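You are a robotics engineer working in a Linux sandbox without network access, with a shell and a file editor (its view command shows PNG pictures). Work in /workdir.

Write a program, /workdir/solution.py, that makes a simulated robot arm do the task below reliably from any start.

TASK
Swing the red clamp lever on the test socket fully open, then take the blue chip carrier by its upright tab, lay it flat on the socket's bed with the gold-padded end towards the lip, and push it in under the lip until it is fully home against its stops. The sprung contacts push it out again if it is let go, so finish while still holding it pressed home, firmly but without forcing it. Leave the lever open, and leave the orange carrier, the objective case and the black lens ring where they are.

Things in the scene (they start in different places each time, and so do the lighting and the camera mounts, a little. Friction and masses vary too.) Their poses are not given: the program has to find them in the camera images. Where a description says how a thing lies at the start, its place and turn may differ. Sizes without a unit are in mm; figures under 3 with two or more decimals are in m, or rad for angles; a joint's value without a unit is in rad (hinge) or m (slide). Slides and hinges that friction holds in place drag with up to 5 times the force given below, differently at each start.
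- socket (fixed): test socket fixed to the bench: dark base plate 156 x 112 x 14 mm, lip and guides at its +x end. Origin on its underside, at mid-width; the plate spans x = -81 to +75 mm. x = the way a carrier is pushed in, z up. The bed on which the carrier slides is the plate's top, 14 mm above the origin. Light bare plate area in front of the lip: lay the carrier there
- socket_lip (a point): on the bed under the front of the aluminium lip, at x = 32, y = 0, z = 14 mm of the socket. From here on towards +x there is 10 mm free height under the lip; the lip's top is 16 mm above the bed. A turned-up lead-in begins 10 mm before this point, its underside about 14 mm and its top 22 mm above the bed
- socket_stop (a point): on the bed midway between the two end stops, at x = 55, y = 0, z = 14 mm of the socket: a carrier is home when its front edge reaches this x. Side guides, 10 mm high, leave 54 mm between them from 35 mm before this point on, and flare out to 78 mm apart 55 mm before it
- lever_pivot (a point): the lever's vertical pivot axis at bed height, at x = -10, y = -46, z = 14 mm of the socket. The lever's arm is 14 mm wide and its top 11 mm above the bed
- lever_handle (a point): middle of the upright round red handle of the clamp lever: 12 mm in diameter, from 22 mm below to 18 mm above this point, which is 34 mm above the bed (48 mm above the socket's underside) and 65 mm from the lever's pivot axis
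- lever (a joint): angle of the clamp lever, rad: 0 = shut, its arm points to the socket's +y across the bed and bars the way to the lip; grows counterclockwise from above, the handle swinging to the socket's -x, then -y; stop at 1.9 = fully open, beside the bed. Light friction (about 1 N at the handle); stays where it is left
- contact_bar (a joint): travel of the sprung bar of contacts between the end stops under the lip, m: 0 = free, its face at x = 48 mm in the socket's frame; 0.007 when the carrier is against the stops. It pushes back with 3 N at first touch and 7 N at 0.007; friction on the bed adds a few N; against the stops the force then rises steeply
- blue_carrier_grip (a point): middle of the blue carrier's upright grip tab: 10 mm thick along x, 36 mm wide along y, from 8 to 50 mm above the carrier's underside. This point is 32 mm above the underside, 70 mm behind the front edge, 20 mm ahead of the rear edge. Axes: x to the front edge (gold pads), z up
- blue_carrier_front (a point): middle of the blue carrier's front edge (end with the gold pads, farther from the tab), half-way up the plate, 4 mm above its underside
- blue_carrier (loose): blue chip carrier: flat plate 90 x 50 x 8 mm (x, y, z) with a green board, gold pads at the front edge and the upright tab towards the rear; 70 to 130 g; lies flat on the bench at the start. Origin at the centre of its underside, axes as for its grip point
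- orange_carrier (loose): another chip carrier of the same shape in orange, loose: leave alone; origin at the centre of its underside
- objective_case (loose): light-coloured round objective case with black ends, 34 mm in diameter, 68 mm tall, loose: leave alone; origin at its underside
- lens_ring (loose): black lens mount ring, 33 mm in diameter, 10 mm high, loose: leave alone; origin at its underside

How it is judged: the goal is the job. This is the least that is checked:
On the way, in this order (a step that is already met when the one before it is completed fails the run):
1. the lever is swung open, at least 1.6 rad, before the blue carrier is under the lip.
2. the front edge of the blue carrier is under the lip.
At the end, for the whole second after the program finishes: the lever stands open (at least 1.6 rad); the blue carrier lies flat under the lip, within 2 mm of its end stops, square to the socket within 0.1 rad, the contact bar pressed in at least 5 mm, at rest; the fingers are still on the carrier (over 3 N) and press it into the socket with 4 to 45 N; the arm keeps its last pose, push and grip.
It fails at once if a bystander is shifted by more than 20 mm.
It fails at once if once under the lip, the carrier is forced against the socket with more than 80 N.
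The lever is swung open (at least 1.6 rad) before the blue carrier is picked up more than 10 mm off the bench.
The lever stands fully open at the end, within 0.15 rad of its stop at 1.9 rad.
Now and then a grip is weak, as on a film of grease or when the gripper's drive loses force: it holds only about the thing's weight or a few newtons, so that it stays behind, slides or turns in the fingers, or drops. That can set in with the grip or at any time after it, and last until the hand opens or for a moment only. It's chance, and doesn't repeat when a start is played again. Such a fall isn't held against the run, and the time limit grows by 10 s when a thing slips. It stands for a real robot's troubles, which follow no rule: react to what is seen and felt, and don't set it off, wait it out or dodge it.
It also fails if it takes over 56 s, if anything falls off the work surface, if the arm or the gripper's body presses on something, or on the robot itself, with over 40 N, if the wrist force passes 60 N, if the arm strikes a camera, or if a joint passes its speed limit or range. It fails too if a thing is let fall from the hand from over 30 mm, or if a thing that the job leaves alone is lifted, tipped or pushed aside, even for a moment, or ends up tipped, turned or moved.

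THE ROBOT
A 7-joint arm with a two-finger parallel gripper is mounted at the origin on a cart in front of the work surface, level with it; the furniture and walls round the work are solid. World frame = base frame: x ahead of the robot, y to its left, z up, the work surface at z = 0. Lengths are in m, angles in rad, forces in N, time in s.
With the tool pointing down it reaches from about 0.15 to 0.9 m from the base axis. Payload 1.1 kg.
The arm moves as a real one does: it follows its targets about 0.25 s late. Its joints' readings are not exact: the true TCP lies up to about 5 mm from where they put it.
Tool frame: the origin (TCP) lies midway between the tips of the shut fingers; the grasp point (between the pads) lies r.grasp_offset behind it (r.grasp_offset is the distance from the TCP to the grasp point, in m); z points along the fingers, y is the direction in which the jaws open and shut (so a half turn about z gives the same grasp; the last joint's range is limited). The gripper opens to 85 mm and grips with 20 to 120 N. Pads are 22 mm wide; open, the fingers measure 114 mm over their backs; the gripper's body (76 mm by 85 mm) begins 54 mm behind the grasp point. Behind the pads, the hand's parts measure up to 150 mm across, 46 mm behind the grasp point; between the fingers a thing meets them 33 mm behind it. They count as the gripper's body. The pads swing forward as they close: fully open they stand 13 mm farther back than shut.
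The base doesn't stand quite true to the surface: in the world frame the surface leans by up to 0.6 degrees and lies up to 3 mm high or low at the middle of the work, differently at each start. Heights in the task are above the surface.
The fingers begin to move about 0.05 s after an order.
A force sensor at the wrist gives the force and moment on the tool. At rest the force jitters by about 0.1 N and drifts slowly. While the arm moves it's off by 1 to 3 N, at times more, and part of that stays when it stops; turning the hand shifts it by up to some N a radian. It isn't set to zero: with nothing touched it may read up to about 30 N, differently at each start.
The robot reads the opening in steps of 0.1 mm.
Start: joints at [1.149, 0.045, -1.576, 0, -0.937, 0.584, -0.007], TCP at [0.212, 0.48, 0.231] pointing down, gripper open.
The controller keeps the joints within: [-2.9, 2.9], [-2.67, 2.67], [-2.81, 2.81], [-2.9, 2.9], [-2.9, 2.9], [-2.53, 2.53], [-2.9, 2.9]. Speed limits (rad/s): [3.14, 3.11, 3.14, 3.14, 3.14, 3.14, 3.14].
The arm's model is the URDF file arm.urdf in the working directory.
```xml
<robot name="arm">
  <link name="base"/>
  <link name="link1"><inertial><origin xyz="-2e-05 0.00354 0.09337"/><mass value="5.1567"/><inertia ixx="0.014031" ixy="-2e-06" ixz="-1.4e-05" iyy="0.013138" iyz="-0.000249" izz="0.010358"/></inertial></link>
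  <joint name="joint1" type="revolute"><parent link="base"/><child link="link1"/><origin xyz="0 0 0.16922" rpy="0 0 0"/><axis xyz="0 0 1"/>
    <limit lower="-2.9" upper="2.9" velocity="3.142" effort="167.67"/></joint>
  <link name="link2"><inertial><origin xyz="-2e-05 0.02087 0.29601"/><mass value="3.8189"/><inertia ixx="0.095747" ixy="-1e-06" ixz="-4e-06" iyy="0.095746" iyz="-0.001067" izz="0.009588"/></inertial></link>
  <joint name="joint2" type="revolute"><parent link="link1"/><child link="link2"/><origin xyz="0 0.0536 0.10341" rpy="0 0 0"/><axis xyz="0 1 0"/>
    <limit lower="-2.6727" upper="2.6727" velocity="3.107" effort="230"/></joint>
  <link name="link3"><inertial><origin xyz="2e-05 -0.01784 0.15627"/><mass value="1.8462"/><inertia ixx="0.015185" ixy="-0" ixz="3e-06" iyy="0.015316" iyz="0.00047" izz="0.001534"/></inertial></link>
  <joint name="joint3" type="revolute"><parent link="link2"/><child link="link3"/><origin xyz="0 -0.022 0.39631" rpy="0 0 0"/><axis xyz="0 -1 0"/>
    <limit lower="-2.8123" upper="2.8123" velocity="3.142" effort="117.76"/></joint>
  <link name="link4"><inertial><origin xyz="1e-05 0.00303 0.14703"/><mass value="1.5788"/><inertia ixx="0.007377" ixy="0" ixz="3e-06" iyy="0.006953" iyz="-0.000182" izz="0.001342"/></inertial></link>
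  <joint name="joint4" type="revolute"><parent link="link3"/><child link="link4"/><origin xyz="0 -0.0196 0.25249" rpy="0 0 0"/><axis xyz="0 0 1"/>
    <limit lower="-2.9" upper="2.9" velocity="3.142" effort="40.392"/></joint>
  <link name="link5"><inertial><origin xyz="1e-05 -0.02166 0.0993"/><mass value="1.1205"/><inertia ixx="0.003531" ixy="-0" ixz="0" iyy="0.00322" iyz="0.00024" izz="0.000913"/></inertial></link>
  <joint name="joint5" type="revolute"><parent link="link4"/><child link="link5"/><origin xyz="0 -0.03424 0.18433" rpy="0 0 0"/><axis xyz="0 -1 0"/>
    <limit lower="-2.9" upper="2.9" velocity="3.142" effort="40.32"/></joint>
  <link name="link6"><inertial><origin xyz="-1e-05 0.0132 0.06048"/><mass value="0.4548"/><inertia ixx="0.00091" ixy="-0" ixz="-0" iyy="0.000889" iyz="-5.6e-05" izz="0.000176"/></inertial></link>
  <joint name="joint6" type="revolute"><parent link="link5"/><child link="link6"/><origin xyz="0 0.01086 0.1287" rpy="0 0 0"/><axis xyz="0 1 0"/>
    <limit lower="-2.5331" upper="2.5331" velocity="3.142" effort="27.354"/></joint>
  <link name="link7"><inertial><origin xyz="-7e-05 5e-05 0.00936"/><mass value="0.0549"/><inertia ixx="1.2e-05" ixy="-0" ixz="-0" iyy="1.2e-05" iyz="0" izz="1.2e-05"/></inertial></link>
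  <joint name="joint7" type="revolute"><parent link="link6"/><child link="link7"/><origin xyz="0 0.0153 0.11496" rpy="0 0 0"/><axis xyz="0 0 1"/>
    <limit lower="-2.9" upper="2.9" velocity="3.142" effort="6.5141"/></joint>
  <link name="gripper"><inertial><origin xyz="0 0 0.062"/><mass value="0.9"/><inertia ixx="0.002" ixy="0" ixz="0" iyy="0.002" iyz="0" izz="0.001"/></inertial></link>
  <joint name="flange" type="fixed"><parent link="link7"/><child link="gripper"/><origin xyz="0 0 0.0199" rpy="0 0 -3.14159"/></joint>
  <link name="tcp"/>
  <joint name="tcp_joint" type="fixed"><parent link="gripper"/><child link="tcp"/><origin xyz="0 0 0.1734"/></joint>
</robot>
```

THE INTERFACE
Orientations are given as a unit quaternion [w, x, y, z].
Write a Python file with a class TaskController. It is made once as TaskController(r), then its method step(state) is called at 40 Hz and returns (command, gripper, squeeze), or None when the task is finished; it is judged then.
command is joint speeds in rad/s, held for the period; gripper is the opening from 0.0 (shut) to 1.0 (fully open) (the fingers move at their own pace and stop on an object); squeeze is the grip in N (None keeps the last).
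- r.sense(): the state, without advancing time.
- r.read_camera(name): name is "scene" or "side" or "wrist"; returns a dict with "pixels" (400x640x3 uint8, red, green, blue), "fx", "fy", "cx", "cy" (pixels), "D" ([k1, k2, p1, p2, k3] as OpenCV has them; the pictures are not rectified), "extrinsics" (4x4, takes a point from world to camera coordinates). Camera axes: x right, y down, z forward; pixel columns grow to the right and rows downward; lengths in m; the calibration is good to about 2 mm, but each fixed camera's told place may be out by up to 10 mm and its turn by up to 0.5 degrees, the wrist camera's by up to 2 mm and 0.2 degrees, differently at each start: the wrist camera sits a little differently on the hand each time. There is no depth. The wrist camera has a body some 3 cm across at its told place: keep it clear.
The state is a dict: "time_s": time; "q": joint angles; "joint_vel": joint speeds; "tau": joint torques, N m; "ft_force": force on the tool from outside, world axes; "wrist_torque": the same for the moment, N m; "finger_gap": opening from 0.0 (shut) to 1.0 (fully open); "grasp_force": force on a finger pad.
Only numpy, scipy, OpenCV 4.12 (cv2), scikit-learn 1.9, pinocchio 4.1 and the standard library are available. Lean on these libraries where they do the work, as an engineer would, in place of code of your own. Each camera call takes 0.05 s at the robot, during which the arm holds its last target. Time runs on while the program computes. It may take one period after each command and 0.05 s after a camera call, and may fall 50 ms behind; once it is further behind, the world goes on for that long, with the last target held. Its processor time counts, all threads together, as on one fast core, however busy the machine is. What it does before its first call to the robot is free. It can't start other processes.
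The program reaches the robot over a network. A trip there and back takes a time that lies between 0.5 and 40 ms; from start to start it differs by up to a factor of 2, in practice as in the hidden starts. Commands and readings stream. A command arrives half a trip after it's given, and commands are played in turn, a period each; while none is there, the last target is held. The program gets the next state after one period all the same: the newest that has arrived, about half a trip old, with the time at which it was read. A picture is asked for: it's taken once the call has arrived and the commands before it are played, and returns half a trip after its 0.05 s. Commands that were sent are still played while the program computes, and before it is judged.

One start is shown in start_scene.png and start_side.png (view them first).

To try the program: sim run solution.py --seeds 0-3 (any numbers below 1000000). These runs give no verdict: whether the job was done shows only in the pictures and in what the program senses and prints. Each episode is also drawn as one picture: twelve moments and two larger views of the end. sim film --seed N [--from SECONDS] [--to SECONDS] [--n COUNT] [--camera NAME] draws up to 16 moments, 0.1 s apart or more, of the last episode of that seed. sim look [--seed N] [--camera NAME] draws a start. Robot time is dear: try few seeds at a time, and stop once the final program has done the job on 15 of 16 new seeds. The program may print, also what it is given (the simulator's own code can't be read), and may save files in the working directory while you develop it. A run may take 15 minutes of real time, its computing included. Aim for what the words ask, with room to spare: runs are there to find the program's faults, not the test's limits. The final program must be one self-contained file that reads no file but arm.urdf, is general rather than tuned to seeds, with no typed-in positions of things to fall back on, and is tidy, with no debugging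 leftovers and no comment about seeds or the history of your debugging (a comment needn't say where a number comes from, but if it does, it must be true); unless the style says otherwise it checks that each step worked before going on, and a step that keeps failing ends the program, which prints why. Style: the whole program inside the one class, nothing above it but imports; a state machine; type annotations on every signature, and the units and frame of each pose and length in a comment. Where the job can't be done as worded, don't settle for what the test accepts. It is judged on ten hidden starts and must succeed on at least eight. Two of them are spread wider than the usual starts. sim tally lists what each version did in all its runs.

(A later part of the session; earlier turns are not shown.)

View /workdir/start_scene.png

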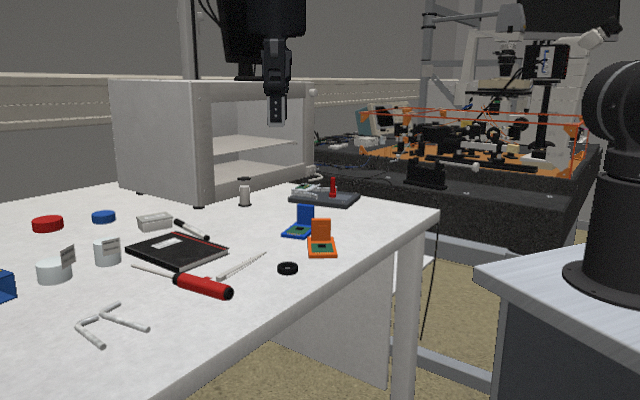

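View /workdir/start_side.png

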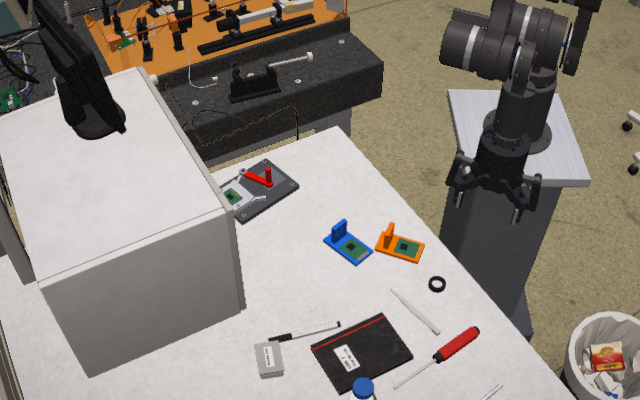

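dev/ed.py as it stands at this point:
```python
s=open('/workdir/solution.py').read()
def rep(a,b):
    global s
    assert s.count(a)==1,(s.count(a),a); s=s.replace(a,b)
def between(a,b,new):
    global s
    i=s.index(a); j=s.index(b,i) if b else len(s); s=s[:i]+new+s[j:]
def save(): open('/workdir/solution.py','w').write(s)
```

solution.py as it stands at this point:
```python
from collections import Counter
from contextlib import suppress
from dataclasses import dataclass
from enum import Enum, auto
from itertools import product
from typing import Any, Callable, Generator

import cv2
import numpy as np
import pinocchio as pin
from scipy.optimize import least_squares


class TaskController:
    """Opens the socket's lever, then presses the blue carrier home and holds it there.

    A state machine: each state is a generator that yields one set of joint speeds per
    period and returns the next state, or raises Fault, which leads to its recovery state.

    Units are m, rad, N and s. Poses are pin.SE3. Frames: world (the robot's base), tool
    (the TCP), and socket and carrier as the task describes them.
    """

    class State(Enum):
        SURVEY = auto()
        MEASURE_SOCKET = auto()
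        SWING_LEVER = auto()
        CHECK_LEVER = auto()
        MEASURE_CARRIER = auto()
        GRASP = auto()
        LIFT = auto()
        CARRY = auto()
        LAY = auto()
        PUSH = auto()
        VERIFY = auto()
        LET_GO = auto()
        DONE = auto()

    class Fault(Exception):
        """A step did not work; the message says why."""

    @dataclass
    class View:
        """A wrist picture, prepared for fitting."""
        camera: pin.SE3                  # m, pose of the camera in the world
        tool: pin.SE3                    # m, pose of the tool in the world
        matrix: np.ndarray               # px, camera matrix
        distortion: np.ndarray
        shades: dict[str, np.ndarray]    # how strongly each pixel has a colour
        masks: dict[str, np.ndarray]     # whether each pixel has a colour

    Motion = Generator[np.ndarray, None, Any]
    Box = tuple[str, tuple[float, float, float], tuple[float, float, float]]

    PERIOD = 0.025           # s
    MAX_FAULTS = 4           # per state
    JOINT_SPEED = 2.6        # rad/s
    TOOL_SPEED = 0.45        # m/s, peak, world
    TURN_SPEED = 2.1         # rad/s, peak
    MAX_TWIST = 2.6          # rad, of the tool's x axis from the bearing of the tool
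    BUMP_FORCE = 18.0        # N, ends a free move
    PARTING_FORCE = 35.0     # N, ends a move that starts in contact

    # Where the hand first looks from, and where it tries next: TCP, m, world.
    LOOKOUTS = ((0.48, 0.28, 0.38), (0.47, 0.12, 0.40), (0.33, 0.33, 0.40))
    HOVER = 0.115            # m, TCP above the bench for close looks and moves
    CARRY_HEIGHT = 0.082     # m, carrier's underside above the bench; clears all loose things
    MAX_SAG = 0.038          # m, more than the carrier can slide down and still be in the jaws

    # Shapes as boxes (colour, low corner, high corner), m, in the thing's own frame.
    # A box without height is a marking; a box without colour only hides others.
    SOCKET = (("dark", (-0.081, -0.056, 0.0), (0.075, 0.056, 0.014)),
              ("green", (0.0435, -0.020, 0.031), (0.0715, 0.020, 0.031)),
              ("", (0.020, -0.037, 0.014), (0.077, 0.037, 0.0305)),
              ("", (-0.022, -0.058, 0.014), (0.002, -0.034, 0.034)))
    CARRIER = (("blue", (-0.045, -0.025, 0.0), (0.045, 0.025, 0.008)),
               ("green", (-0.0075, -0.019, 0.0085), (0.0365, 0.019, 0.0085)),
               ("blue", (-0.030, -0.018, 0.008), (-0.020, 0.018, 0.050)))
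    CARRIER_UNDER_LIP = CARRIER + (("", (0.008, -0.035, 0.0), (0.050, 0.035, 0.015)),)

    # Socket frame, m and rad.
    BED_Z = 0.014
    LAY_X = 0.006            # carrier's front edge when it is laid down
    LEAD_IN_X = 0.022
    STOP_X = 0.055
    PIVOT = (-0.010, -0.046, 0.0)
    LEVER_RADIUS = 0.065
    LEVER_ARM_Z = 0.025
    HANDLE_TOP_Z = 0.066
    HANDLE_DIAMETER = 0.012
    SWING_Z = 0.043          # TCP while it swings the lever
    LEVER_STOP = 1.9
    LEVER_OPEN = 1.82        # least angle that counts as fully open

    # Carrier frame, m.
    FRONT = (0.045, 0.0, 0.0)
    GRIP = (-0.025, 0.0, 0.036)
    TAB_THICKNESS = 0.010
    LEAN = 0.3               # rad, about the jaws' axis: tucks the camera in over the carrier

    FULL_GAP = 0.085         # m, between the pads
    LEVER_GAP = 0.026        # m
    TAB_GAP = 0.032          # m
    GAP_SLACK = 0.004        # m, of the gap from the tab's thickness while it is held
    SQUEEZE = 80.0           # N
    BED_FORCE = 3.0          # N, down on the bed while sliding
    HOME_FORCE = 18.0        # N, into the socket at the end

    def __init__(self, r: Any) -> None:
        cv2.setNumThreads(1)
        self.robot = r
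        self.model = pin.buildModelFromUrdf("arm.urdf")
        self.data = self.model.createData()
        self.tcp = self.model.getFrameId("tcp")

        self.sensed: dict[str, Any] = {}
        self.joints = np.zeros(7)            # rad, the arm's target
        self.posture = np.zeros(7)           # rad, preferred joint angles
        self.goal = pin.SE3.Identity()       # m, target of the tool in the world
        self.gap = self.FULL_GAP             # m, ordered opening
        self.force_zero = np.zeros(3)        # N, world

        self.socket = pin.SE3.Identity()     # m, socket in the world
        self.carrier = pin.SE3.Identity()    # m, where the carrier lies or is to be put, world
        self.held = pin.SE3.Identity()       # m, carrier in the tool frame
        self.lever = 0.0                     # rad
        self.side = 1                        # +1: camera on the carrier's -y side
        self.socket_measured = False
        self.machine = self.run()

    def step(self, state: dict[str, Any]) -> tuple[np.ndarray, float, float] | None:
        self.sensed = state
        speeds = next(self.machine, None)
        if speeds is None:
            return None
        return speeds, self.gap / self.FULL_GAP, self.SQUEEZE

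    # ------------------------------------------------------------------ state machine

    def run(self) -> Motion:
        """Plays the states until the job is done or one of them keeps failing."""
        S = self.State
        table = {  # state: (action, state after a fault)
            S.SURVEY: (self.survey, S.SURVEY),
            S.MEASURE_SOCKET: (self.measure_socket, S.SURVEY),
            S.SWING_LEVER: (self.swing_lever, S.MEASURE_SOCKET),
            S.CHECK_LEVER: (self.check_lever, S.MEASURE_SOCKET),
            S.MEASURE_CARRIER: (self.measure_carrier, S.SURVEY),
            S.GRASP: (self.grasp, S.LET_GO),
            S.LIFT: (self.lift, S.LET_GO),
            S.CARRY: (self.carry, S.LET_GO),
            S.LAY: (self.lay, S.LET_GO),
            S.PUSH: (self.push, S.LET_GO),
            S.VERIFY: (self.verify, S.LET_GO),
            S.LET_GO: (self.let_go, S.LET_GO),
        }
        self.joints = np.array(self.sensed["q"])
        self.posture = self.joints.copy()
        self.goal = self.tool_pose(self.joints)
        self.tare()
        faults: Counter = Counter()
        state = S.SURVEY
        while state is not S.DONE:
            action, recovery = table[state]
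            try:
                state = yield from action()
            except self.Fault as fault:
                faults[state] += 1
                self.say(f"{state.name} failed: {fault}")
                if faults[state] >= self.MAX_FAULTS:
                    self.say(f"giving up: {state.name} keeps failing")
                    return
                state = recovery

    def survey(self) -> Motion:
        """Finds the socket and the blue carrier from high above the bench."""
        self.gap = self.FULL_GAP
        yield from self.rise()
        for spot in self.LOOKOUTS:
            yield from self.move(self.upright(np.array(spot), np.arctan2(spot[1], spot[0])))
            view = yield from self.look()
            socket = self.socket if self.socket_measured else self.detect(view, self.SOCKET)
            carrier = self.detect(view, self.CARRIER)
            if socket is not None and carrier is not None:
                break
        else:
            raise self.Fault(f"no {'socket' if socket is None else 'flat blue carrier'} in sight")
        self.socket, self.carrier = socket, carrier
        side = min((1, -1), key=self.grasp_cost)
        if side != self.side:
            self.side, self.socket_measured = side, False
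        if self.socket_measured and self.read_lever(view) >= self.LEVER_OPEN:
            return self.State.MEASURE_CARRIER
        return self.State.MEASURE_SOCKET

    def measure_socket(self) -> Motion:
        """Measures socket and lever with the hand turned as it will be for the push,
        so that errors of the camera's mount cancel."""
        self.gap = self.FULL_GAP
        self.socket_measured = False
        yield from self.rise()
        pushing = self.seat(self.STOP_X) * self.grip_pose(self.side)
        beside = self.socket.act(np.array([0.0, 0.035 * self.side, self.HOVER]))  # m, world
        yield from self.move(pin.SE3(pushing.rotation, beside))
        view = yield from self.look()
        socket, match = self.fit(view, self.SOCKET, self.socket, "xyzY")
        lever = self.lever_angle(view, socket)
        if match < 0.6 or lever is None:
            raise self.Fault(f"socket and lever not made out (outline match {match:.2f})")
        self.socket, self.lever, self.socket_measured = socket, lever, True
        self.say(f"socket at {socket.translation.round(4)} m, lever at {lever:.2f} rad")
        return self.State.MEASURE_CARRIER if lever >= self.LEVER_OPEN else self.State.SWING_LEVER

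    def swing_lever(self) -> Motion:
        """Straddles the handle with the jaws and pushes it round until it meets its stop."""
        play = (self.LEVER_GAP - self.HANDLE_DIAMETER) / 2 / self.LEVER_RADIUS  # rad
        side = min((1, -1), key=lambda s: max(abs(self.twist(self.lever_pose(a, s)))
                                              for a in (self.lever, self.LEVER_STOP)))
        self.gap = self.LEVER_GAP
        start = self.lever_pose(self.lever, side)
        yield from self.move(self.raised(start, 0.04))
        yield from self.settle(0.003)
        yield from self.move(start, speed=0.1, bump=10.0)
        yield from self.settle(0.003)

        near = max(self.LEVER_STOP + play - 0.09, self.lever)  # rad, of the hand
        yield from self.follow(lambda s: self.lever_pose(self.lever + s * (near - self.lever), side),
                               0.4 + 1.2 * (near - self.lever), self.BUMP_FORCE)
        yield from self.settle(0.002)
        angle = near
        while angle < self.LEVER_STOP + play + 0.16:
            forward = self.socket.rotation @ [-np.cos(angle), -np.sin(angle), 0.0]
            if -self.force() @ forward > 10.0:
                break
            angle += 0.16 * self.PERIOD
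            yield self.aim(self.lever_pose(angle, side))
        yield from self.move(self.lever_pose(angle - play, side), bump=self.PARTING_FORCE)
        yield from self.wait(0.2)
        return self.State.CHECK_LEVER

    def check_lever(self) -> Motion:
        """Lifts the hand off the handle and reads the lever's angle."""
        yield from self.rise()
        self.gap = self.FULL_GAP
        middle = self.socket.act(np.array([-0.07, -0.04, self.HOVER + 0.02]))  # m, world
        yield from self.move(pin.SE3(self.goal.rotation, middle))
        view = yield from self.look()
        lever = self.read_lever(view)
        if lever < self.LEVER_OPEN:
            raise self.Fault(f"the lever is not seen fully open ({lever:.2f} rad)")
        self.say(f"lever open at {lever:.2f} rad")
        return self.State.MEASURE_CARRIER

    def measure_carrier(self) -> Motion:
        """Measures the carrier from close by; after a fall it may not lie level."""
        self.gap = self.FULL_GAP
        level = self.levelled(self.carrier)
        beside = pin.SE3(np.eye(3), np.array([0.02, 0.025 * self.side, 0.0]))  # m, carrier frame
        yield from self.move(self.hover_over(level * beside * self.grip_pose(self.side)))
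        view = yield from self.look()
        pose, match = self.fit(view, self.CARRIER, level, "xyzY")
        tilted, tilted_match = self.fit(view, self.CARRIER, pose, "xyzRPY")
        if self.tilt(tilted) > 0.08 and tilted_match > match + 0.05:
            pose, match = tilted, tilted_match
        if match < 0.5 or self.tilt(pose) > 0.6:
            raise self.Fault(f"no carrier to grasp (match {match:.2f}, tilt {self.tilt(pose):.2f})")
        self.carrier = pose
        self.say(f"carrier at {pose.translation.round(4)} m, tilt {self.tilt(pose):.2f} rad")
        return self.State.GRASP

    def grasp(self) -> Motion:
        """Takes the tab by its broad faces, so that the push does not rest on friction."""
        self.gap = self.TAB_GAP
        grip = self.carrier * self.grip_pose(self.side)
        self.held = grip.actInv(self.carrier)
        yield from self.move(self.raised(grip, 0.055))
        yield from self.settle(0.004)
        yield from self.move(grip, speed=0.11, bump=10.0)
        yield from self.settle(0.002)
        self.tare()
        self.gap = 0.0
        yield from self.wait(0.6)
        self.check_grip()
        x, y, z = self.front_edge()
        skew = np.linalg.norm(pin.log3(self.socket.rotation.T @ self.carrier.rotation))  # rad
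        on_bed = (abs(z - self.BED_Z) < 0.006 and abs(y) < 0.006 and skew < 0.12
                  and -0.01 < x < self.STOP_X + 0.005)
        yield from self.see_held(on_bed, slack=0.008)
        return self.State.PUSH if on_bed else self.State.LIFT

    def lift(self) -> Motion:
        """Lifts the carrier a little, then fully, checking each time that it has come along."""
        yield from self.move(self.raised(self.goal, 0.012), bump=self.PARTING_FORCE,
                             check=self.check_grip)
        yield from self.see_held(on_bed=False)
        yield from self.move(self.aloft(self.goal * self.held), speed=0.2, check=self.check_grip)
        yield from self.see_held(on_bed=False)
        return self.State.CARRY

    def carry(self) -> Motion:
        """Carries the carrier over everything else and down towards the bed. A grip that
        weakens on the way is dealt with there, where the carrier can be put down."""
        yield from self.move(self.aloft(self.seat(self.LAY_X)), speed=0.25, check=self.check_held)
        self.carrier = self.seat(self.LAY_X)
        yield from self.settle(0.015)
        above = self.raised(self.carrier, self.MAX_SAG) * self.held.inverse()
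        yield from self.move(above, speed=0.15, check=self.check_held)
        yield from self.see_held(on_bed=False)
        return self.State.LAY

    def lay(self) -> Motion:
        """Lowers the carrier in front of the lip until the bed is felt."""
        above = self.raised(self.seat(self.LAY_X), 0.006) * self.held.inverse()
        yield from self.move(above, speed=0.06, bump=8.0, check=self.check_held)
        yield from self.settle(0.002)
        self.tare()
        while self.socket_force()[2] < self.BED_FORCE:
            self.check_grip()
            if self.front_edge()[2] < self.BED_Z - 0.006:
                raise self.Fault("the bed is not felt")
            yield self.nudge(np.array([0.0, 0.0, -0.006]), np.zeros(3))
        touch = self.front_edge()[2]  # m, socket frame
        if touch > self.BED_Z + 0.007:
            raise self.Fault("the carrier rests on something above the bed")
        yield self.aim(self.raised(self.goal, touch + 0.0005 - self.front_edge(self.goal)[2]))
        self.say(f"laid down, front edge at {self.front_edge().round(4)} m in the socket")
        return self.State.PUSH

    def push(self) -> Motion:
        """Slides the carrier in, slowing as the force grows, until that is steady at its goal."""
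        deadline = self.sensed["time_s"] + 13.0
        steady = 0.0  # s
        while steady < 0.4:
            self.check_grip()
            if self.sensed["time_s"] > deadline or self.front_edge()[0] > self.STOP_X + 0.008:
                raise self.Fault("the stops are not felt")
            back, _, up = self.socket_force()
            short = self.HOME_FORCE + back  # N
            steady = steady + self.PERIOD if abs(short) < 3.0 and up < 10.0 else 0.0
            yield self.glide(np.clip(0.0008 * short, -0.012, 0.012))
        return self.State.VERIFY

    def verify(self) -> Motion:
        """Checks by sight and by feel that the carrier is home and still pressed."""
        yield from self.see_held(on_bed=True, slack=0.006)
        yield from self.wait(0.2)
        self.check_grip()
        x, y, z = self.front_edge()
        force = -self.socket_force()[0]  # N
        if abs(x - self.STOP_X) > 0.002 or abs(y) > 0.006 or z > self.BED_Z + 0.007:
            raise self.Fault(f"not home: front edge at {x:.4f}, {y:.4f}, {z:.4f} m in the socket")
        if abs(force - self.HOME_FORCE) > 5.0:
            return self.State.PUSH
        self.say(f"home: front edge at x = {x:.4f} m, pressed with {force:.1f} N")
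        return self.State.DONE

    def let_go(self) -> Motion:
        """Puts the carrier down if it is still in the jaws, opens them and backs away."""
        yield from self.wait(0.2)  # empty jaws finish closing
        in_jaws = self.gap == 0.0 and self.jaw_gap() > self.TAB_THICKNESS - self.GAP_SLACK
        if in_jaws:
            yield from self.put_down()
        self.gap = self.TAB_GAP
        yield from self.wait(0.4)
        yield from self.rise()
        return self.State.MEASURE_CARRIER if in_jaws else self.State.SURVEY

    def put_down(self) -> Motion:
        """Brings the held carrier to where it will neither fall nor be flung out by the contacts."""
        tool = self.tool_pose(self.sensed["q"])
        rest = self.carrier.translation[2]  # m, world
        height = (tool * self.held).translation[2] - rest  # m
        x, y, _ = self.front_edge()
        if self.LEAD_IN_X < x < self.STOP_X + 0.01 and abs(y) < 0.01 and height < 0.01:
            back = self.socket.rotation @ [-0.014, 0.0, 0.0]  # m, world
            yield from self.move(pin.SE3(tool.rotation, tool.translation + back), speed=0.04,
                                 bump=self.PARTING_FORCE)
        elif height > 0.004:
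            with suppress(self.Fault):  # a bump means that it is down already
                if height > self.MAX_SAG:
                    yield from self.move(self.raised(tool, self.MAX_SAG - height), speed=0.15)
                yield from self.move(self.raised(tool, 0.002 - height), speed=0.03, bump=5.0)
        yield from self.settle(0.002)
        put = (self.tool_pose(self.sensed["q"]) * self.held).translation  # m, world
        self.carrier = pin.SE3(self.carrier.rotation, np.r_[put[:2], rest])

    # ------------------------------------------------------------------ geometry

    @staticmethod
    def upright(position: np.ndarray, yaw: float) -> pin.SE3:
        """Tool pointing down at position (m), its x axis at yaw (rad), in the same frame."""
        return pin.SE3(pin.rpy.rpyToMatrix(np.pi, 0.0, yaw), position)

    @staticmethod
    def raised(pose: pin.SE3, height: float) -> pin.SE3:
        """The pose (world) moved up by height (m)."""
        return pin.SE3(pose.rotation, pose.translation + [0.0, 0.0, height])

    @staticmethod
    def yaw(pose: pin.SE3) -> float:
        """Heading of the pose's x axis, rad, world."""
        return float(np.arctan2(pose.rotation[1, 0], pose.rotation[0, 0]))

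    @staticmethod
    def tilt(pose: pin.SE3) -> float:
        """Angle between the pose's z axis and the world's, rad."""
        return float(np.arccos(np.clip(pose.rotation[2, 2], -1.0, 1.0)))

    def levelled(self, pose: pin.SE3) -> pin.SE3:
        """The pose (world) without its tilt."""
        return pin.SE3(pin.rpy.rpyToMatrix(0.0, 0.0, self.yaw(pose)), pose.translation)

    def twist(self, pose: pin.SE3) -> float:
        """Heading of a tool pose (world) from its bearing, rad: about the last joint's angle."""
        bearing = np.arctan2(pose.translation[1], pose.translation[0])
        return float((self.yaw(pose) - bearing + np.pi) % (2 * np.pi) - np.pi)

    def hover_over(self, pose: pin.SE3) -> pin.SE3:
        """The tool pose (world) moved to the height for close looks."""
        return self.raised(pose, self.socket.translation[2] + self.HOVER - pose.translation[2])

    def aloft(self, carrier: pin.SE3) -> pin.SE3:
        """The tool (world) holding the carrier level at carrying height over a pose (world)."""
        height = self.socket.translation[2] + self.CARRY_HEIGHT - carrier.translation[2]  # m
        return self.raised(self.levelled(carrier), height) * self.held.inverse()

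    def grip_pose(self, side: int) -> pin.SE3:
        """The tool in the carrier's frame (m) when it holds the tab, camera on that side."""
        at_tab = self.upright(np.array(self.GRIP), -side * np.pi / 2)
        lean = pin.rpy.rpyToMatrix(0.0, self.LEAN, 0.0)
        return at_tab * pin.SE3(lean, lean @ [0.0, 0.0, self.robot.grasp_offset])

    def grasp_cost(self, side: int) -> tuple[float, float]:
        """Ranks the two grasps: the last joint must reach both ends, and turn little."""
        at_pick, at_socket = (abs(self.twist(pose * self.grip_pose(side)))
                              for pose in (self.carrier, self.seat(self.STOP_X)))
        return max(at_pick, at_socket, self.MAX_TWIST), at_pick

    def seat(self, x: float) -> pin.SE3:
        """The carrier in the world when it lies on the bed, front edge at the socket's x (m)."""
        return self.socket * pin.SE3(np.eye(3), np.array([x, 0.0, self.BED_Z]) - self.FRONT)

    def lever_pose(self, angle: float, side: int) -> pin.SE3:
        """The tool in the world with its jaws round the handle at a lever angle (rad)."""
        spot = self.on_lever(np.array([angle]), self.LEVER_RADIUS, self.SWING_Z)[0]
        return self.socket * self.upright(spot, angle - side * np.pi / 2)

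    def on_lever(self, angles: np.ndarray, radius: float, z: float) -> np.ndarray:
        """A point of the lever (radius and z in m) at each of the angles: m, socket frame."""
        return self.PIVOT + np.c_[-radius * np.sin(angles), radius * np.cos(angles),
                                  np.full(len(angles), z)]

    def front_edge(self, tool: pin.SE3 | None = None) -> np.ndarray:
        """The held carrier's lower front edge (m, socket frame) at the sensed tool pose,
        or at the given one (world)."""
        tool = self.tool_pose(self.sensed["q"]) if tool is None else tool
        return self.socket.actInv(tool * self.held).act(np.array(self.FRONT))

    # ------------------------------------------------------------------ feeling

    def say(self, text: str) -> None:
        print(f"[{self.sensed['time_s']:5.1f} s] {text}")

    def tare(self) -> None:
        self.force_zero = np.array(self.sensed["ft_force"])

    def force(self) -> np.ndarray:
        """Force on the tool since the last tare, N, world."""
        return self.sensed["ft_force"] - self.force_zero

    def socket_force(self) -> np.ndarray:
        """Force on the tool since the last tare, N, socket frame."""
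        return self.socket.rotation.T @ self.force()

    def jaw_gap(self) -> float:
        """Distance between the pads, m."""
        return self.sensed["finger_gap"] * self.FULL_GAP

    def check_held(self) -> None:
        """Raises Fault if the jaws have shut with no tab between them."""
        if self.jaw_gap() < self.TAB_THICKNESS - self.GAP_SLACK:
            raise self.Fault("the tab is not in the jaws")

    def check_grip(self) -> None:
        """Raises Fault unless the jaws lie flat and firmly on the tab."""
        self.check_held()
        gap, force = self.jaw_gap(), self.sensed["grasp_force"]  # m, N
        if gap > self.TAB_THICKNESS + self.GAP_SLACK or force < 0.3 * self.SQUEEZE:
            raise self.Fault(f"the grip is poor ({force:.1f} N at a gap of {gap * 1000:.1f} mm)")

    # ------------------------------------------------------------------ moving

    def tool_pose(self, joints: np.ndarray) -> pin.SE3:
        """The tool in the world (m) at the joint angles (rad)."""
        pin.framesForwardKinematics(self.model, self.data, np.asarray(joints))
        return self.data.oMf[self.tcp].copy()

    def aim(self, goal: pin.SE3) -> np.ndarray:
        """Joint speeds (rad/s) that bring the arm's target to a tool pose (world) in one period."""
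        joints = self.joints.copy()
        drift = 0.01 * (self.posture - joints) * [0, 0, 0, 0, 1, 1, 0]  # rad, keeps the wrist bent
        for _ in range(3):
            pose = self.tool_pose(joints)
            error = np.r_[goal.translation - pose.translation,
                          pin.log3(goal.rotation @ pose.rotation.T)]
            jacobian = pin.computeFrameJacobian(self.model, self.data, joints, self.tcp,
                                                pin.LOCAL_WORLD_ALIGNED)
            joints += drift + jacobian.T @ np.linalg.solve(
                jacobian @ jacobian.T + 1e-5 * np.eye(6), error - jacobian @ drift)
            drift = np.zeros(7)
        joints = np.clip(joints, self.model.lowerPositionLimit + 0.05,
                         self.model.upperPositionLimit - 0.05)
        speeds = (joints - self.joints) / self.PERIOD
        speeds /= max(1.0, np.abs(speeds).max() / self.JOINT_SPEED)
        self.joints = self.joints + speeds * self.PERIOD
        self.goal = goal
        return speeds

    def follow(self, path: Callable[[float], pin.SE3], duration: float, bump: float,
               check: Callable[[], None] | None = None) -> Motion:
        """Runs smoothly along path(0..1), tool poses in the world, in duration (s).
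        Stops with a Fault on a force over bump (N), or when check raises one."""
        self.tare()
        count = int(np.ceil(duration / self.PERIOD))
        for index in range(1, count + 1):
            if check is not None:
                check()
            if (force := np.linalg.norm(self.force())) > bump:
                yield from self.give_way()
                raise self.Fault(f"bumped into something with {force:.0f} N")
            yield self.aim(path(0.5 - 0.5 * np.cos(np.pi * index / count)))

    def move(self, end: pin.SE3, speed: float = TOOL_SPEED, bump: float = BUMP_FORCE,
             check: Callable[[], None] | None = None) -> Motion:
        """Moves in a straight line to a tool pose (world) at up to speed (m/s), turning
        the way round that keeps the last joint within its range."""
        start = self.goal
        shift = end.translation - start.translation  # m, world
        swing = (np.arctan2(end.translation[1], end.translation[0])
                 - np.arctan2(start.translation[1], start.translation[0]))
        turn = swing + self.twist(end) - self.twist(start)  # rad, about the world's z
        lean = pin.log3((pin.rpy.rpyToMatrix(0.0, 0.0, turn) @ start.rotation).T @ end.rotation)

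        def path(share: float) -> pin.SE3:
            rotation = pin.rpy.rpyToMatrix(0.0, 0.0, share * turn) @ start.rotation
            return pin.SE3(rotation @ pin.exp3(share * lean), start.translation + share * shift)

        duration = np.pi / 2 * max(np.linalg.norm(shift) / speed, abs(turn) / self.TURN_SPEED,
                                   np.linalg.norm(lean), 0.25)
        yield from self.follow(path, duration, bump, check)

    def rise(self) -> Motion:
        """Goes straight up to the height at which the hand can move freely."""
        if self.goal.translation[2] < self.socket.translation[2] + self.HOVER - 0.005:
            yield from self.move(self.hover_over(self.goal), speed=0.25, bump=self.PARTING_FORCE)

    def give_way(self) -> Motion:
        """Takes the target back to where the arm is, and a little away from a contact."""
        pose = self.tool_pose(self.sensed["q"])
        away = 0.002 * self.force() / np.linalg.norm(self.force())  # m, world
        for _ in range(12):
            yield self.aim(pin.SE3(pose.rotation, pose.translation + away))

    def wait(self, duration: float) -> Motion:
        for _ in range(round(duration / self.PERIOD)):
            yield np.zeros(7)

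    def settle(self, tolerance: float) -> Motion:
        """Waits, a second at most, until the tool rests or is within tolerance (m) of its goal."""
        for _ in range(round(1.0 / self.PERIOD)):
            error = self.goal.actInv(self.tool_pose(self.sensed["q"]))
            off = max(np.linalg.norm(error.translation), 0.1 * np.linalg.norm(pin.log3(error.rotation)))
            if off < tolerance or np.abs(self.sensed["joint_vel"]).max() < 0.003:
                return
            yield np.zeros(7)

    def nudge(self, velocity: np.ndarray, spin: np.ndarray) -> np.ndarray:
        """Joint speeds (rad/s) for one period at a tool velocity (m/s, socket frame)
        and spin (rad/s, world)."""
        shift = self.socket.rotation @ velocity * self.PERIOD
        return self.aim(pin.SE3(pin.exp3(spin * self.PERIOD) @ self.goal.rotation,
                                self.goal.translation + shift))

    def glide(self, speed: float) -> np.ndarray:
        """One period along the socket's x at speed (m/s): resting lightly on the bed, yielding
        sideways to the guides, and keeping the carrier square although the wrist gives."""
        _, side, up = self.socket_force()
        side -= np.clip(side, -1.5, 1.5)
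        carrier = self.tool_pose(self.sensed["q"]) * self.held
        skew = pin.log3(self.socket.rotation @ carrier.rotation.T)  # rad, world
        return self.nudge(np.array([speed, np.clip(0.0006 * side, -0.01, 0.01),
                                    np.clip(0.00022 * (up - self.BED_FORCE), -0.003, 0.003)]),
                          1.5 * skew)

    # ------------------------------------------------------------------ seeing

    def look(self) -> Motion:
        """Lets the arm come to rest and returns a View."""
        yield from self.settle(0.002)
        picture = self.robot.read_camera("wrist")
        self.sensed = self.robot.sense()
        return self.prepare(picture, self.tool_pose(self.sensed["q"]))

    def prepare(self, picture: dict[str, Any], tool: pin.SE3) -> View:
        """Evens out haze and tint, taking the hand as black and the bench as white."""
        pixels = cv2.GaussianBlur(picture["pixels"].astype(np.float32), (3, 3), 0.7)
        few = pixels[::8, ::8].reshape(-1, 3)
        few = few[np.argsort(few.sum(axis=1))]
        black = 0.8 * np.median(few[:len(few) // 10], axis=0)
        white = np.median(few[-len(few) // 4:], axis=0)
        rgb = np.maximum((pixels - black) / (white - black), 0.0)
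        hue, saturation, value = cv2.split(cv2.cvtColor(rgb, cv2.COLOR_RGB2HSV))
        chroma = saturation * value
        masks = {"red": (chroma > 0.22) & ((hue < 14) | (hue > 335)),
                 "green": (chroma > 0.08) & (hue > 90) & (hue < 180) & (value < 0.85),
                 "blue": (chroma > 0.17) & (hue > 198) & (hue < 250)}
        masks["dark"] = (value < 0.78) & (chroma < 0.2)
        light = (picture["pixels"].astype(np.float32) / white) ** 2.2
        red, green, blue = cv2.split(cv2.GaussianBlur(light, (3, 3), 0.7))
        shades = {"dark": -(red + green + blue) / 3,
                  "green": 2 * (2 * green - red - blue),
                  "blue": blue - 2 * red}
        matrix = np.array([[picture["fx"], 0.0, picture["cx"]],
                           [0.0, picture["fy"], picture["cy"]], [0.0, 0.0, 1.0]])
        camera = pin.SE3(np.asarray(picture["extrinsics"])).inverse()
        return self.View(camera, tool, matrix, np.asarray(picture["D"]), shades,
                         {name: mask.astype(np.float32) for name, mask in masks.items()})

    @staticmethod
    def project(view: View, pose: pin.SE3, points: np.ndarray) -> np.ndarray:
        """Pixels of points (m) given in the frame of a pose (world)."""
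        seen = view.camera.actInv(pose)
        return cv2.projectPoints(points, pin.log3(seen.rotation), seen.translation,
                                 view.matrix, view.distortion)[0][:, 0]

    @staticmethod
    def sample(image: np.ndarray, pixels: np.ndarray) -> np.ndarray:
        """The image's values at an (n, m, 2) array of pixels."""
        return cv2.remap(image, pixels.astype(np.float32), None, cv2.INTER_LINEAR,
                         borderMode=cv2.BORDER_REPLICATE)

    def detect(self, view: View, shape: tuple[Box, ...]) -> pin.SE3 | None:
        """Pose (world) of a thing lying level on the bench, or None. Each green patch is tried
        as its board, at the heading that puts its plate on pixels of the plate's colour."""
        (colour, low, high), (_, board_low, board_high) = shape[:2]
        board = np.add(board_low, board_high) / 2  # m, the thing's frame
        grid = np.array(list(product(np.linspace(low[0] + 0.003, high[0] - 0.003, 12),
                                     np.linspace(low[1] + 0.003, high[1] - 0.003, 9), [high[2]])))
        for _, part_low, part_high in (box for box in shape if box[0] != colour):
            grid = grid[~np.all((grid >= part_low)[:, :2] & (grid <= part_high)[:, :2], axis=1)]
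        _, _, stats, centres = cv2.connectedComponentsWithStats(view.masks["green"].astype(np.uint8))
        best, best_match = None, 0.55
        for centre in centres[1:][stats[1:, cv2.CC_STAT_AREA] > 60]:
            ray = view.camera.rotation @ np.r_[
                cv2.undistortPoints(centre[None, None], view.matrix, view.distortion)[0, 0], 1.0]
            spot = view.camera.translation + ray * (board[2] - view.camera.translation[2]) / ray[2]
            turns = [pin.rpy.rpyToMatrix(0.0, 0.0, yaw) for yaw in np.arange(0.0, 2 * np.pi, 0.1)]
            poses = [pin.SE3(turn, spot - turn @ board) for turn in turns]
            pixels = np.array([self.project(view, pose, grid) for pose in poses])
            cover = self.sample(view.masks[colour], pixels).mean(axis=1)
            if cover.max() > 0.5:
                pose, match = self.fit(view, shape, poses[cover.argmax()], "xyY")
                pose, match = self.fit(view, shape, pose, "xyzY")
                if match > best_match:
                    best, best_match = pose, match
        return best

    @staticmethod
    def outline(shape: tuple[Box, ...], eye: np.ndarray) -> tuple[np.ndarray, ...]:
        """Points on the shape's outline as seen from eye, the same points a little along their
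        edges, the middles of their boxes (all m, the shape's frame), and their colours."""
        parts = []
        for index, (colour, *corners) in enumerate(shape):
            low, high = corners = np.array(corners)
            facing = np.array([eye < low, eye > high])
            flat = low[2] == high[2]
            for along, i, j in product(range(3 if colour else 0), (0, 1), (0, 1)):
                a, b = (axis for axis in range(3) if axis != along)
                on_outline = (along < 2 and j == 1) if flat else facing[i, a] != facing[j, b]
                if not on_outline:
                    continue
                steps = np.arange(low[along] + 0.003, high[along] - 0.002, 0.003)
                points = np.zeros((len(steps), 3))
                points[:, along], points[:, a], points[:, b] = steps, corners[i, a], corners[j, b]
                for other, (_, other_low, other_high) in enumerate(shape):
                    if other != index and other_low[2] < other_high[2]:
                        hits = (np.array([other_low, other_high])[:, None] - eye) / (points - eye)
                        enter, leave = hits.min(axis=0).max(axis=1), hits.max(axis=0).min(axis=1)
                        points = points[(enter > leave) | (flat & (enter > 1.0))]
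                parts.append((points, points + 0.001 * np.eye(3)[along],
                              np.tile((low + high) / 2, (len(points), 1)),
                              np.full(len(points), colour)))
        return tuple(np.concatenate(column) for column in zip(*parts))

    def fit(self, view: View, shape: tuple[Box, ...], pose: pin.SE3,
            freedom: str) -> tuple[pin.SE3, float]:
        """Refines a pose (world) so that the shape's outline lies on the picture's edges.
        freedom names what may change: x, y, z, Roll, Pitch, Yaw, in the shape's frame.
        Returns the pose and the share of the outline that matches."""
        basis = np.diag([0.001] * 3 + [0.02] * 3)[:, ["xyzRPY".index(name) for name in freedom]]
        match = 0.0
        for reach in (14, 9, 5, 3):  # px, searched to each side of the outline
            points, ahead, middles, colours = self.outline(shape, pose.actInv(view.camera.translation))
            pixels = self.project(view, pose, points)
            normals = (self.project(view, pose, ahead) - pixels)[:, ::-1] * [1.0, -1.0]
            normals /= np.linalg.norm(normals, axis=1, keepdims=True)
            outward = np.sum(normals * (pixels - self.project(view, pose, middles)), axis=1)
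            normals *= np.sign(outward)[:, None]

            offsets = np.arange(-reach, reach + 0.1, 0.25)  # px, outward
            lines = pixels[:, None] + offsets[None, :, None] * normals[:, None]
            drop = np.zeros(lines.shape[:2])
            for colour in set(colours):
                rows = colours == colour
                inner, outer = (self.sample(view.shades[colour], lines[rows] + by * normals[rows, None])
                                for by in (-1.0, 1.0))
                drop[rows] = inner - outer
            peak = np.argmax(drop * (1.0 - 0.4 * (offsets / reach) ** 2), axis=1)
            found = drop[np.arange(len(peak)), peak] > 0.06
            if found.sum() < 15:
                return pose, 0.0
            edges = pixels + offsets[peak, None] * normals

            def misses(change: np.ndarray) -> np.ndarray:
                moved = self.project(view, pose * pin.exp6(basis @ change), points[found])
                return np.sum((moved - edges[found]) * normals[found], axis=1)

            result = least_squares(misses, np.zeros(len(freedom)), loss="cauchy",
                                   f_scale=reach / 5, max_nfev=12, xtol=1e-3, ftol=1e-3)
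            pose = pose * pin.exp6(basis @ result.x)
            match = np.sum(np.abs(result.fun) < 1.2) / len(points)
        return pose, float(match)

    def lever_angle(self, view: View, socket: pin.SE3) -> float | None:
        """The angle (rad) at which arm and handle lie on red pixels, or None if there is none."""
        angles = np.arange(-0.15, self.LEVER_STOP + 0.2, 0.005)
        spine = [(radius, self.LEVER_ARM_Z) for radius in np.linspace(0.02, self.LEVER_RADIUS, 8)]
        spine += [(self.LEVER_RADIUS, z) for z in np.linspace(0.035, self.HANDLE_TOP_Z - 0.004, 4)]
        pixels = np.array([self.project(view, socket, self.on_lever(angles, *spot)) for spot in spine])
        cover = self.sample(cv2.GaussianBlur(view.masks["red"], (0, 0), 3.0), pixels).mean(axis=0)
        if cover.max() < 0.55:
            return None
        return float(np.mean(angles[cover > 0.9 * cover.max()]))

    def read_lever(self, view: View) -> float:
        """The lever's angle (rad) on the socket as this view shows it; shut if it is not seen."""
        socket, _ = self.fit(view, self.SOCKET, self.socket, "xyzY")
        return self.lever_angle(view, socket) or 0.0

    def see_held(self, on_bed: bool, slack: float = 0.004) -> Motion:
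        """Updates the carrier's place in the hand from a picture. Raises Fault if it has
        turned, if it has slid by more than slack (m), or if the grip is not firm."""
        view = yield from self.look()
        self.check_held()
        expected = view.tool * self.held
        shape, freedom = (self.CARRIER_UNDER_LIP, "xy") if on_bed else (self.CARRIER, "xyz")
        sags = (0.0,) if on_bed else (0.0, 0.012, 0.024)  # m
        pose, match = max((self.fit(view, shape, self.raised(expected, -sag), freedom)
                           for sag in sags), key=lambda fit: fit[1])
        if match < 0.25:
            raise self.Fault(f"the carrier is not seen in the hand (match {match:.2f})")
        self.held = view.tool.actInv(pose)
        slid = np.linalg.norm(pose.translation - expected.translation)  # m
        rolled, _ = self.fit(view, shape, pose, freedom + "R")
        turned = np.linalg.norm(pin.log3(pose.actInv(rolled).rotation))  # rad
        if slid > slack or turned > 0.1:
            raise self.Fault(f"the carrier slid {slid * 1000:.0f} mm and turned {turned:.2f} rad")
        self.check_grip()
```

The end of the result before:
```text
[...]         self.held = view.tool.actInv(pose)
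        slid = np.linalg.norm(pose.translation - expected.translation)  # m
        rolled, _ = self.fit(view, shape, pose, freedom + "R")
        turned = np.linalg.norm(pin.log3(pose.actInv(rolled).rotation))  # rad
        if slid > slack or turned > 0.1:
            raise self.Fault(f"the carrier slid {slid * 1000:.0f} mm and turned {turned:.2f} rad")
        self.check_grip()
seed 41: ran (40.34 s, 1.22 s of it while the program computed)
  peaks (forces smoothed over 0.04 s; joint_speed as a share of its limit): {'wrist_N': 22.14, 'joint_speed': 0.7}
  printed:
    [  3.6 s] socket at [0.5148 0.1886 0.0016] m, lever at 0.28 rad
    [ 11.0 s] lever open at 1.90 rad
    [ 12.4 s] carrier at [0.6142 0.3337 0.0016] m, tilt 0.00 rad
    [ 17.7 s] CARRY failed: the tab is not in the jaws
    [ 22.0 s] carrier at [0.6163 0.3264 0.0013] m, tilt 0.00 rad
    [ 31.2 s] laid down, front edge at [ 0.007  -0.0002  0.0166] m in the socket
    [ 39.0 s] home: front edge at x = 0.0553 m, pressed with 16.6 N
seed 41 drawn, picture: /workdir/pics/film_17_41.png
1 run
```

```bash
cd /workdir; python3 - <<'E'
import sys; sys.path.insert(0,'dev')
from ed import *
rep('''        if abs(force - self.HOME_FORCE) > 5.0:
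            return self.State.PUSH
''','''        if abs(force - self.HOME_FORCE) > 7.0:
            raise self.Fault(f"the push does not hold ({force:.1f} N)")
''')
import ed
ed.s=ed.s.replace("x, y, z = self.front_edge()\n","x, y, z = self.front_edge()  # m, socket frame\n").replace("x, y, _ = self.front_edge()\n","x, y, _ = self.front_edge()  # m, socket frame\n")
rep("        light = (picture","        # Edges are located in linear light, where blur shifts them least.\n        light = (picture")
rep("    def say(self, text: str) -> None:\n",'    def say(self, text: str) -> None:\n        """Prints a line of the run\'s report."""\n')
rep("    def tare(self) -> None:\n",'    def tare(self) -> None:\n        """Takes the present wrist force as zero."""\n')
rep("    def wait(self, duration: float) -> Motion:\n",'    def wait(self, duration: float) -> Motion:\n        """Holds the target for duration (s)."""\n')
rep("    Units are m, rad, N and s. Poses are pin.SE3. Frames: world (the robot's base), tool\n    (the TCP), and socket and carrier as the task describes them.\n",
"    Units are m, rad, N and s. Poses are pin.SE3, in m and in the world frame unless noted.\n    Frames: world (the robot's base), tool (the TCP), and socket and carrier as the task\n    describes them.\n")
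rep("        start = self.lever_pose(self.lever, side)\n","        start = self.lever_pose(self.lever, side)  # m, tool in the world\n")
rep("        grip = self.carrier * self.grip_pose(self.side)\n","        grip = self.carrier * self.grip_pose(self.side)  # m, tool in the world\n")
rep("self.seat(self.STOP_X) * self.grip_pose(self.side)\n","self.seat(self.STOP_X) * self.grip_pose(self.side)  # m, tool in the world\n")
rep("self.MAX_SAG) * self.held.inverse()\n","self.MAX_SAG) * self.held.inverse()  # m, world\n")
rep("0.006) * self.held.inverse()\n","0.006) * self.held.inverse()  # m, world\n")
rep("        expected = view.tool * self.held\n","        expected = view.tool * self.held  # m, carrier in the world\n")
rep("        level = self.levelled(self.carrier)\n","        level = self.levelled(self.carrier)  # m, world\n")
rep('''        tool = self.tool_pose(self.sensed["q"])
        rest''','''        tool = self.tool_pose(self.sensed["q"])  # m, world
        rest''')
save()
E
sim run solution.py --seeds 1000-1007
```

```text
seed 1000: ran (30.61 s, 1.2 s of it while the program computed)
  peaks (forces smoothed over 0.04 s; joint_speed as a share of its limit): {'wrist_N': 23.82, 'joint_speed': 0.76}
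  printed:
    [  4.0 s] socket at [ 0.5046  0.2951 -0.0037] m, lever at 0.18 rad
    [ 11.4 s] lever open at 1.90 rad
    [ 12.7 s] carrier at [ 0.3147  0.291  -0.0046] m, tilt 0.00 rad
    [ 21.7 s] laid down, front edge at [ 0.0055 -0.0008  0.0156] m in the socket
    [ 29.3 s] home: front edge at x = 0.0548 m, pressed with 16.1 N
seed 1001: ran (31.55 s, 0.75 s of it while the program computed)
  peaks (forces smoothed over 0.04 s; joint_speed as a share of its limit): {'wrist_N': 22.34, 'joint_speed': 0.68}
  printed:
    [  3.7 s] socket at [ 0.5019  0.1592 -0.0066] m, lever at 0.02 rad
    [ 12.0 s] lever open at 1.91 rad
    [ 13.7 s] carrier at [ 0.4924  0.3763 -0.004 ] m, tilt 0.00 rad
    [ 22.8 s] laid down, front edge at [ 0.0068 -0.0004  0.0173] m in the socket
    [ 30.2 s] home: front edge at x = 0.0551 m, pressed with 17.2 N
seed 1002: ran (30.7 s, 0.84 s of it while the program computed)
  peaks (forces smoothed over 0.04 s; joint_speed as a share of its limit): {'wrist_N': 22.08, 'joint_speed': 0.78}
  printed:
    [  4.0 s] socket at [ 0.4666  0.1857 -0.0005] m, lever at 0.10 rad
    [ 11.7 s] lever open at 1.91 rad
    [ 13.0 s] carrier at [5.375e-01 3.097e-01 2.000e-04] m, tilt 0.00 rad
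    [ 22.0 s] laid down, front edge at [ 0.0068 -0.      0.0164] m in the socket
    [ 29.4 s] home: front edge at x = 0.0548 m, pressed with 16.8 N
seed 1003: ran (31.12 s, 0.65 s of it while the program computed)
  peaks (forces smoothed over 0.04 s; joint_speed as a share of its limit): {'wrist_N': 22.27, 'joint_speed': 0.78}
  printed:
    [  3.7 s] socket at [ 0.5285  0.1568 -0.0042] m, lever at 0.26 rad
    [ 11.2 s] lever open at 1.90 rad
    [ 12.8 s] carrier at [ 0.4427  0.3182 -0.0031] m, tilt 0.00 rad
    [ 22.2 s] laid down, front edge at [ 0.0069 -0.0004  0.0165] m in the socket
    [ 29.8 s] home: front edge at x = 0.0547 m, pressed with 16.9 N
seed 1004: ran (31.49 s, 0.63 s of it while the program computed)
  peaks (forces smoothed over 0.04 s; joint_speed as a share of its limit): {'wrist_N': 22.01, 'joint_speed': 0.73}
  printed:
    [  3.8 s] socket at [ 0.507   0.1572 -0.0038] m, lever at 0.21 rad
    [ 11.9 s] lever open at 1.90 rad
    [ 13.4 s] carrier at [ 0.5157  0.3459 -0.0009] m, tilt 0.00 rad
    [ 22.5 s] laid down, front edge at [ 0.0069 -0.0002  0.0167] m in the socket
    [ 30.2 s] home: front edge at x = 0.0546 m, pressed with 16.5 N
seed 1005: ran (31.95 s, 1.06 s of it while the program computed)
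  peaks (forces smoothed over 0.04 s; joint_speed as a share of its limit): {'wrist_N': 22.76, 'joint_speed': 0.66}
  printed:
    [  4.0 s] socket at [ 0.5658  0.1516 -0.0046] m, lever at 0.29 rad
    [ 11.4 s] lever open at 1.91 rad
    [ 13.2 s] carrier at [ 0.4853  0.4307 -0.0011] m, tilt 0.00 rad
    [ 23.1 s] laid down, front edge at [ 0.0072 -0.0004  0.0166] m in the socket
    [ 30.6 s] home: front edge at x = 0.0547 m, pressed with 16.5 N
seed 1006: ran (30.22 s, 0.79 s of it while the program computed)
  peaks (forces smoothed over 0.04 s; joint_speed as a share of its limit): {'wrist_N': 24.38, 'joint_speed': 0.71}
  printed:
    [  3.8 s] socket at [ 0.57    0.2542 -0.0032] m, lever at 0.28 rad
    [ 11.1 s] lever open at 1.90 rad
    [ 12.4 s] carrier at [ 0.3472  0.3023 -0.0039] m, tilt 0.00 rad
    [ 21.4 s] laid down, front edge at [ 0.0062 -0.0004  0.0171] m in the socket
    [ 28.9 s] home: front edge at x = 0.0547 m, pressed with 15.9 N
seed 1007: ran (31.02 s, 1.01 s of it while the program computed)
  peaks (forces smoothed over 0.04 s; joint_speed as a share of its limit): {'wrist_N': 23.76, 'joint_speed': 0.67}
  printed:
    [  3.8 s] socket at [ 0.5985  0.198  -0.0031] m, lever at 0.27 rad
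    [ 11.2 s] lever open at 1.90 rad
    [ 12.8 s] carrier at [ 0.5594  0.4067 -0.004 ] m, tilt 0.00 rad
    [ 22.2 s] laid down, front edge at [ 0.0072 -0.0004  0.0167] m in the socket
    [ 29.7 s] home: front edge at x = 0.0548 m, pressed with 16.4 N
seed 1000 drawn, picture: /workdir/pics/film_25_1000.png
seed 1001 drawn, picture: /workdir/pics/film_25_1001.png
seed 1002 drawn, picture: /workdir/pics/film_25_1002.png
seed 1003 drawn, picture: /workdir/pics/film_25_1003.png
seed 1004 drawn, picture: /workdir/pics/film_25_1004.png
seed 1005 drawn, picture: /workdir/pics/film_25_1005.png
seed 1006 drawn, picture: /workdir/pics/film_25_1006.png
seed 1007 drawn, picture: /workdir/pics/film_25_1007.png
8 run
```

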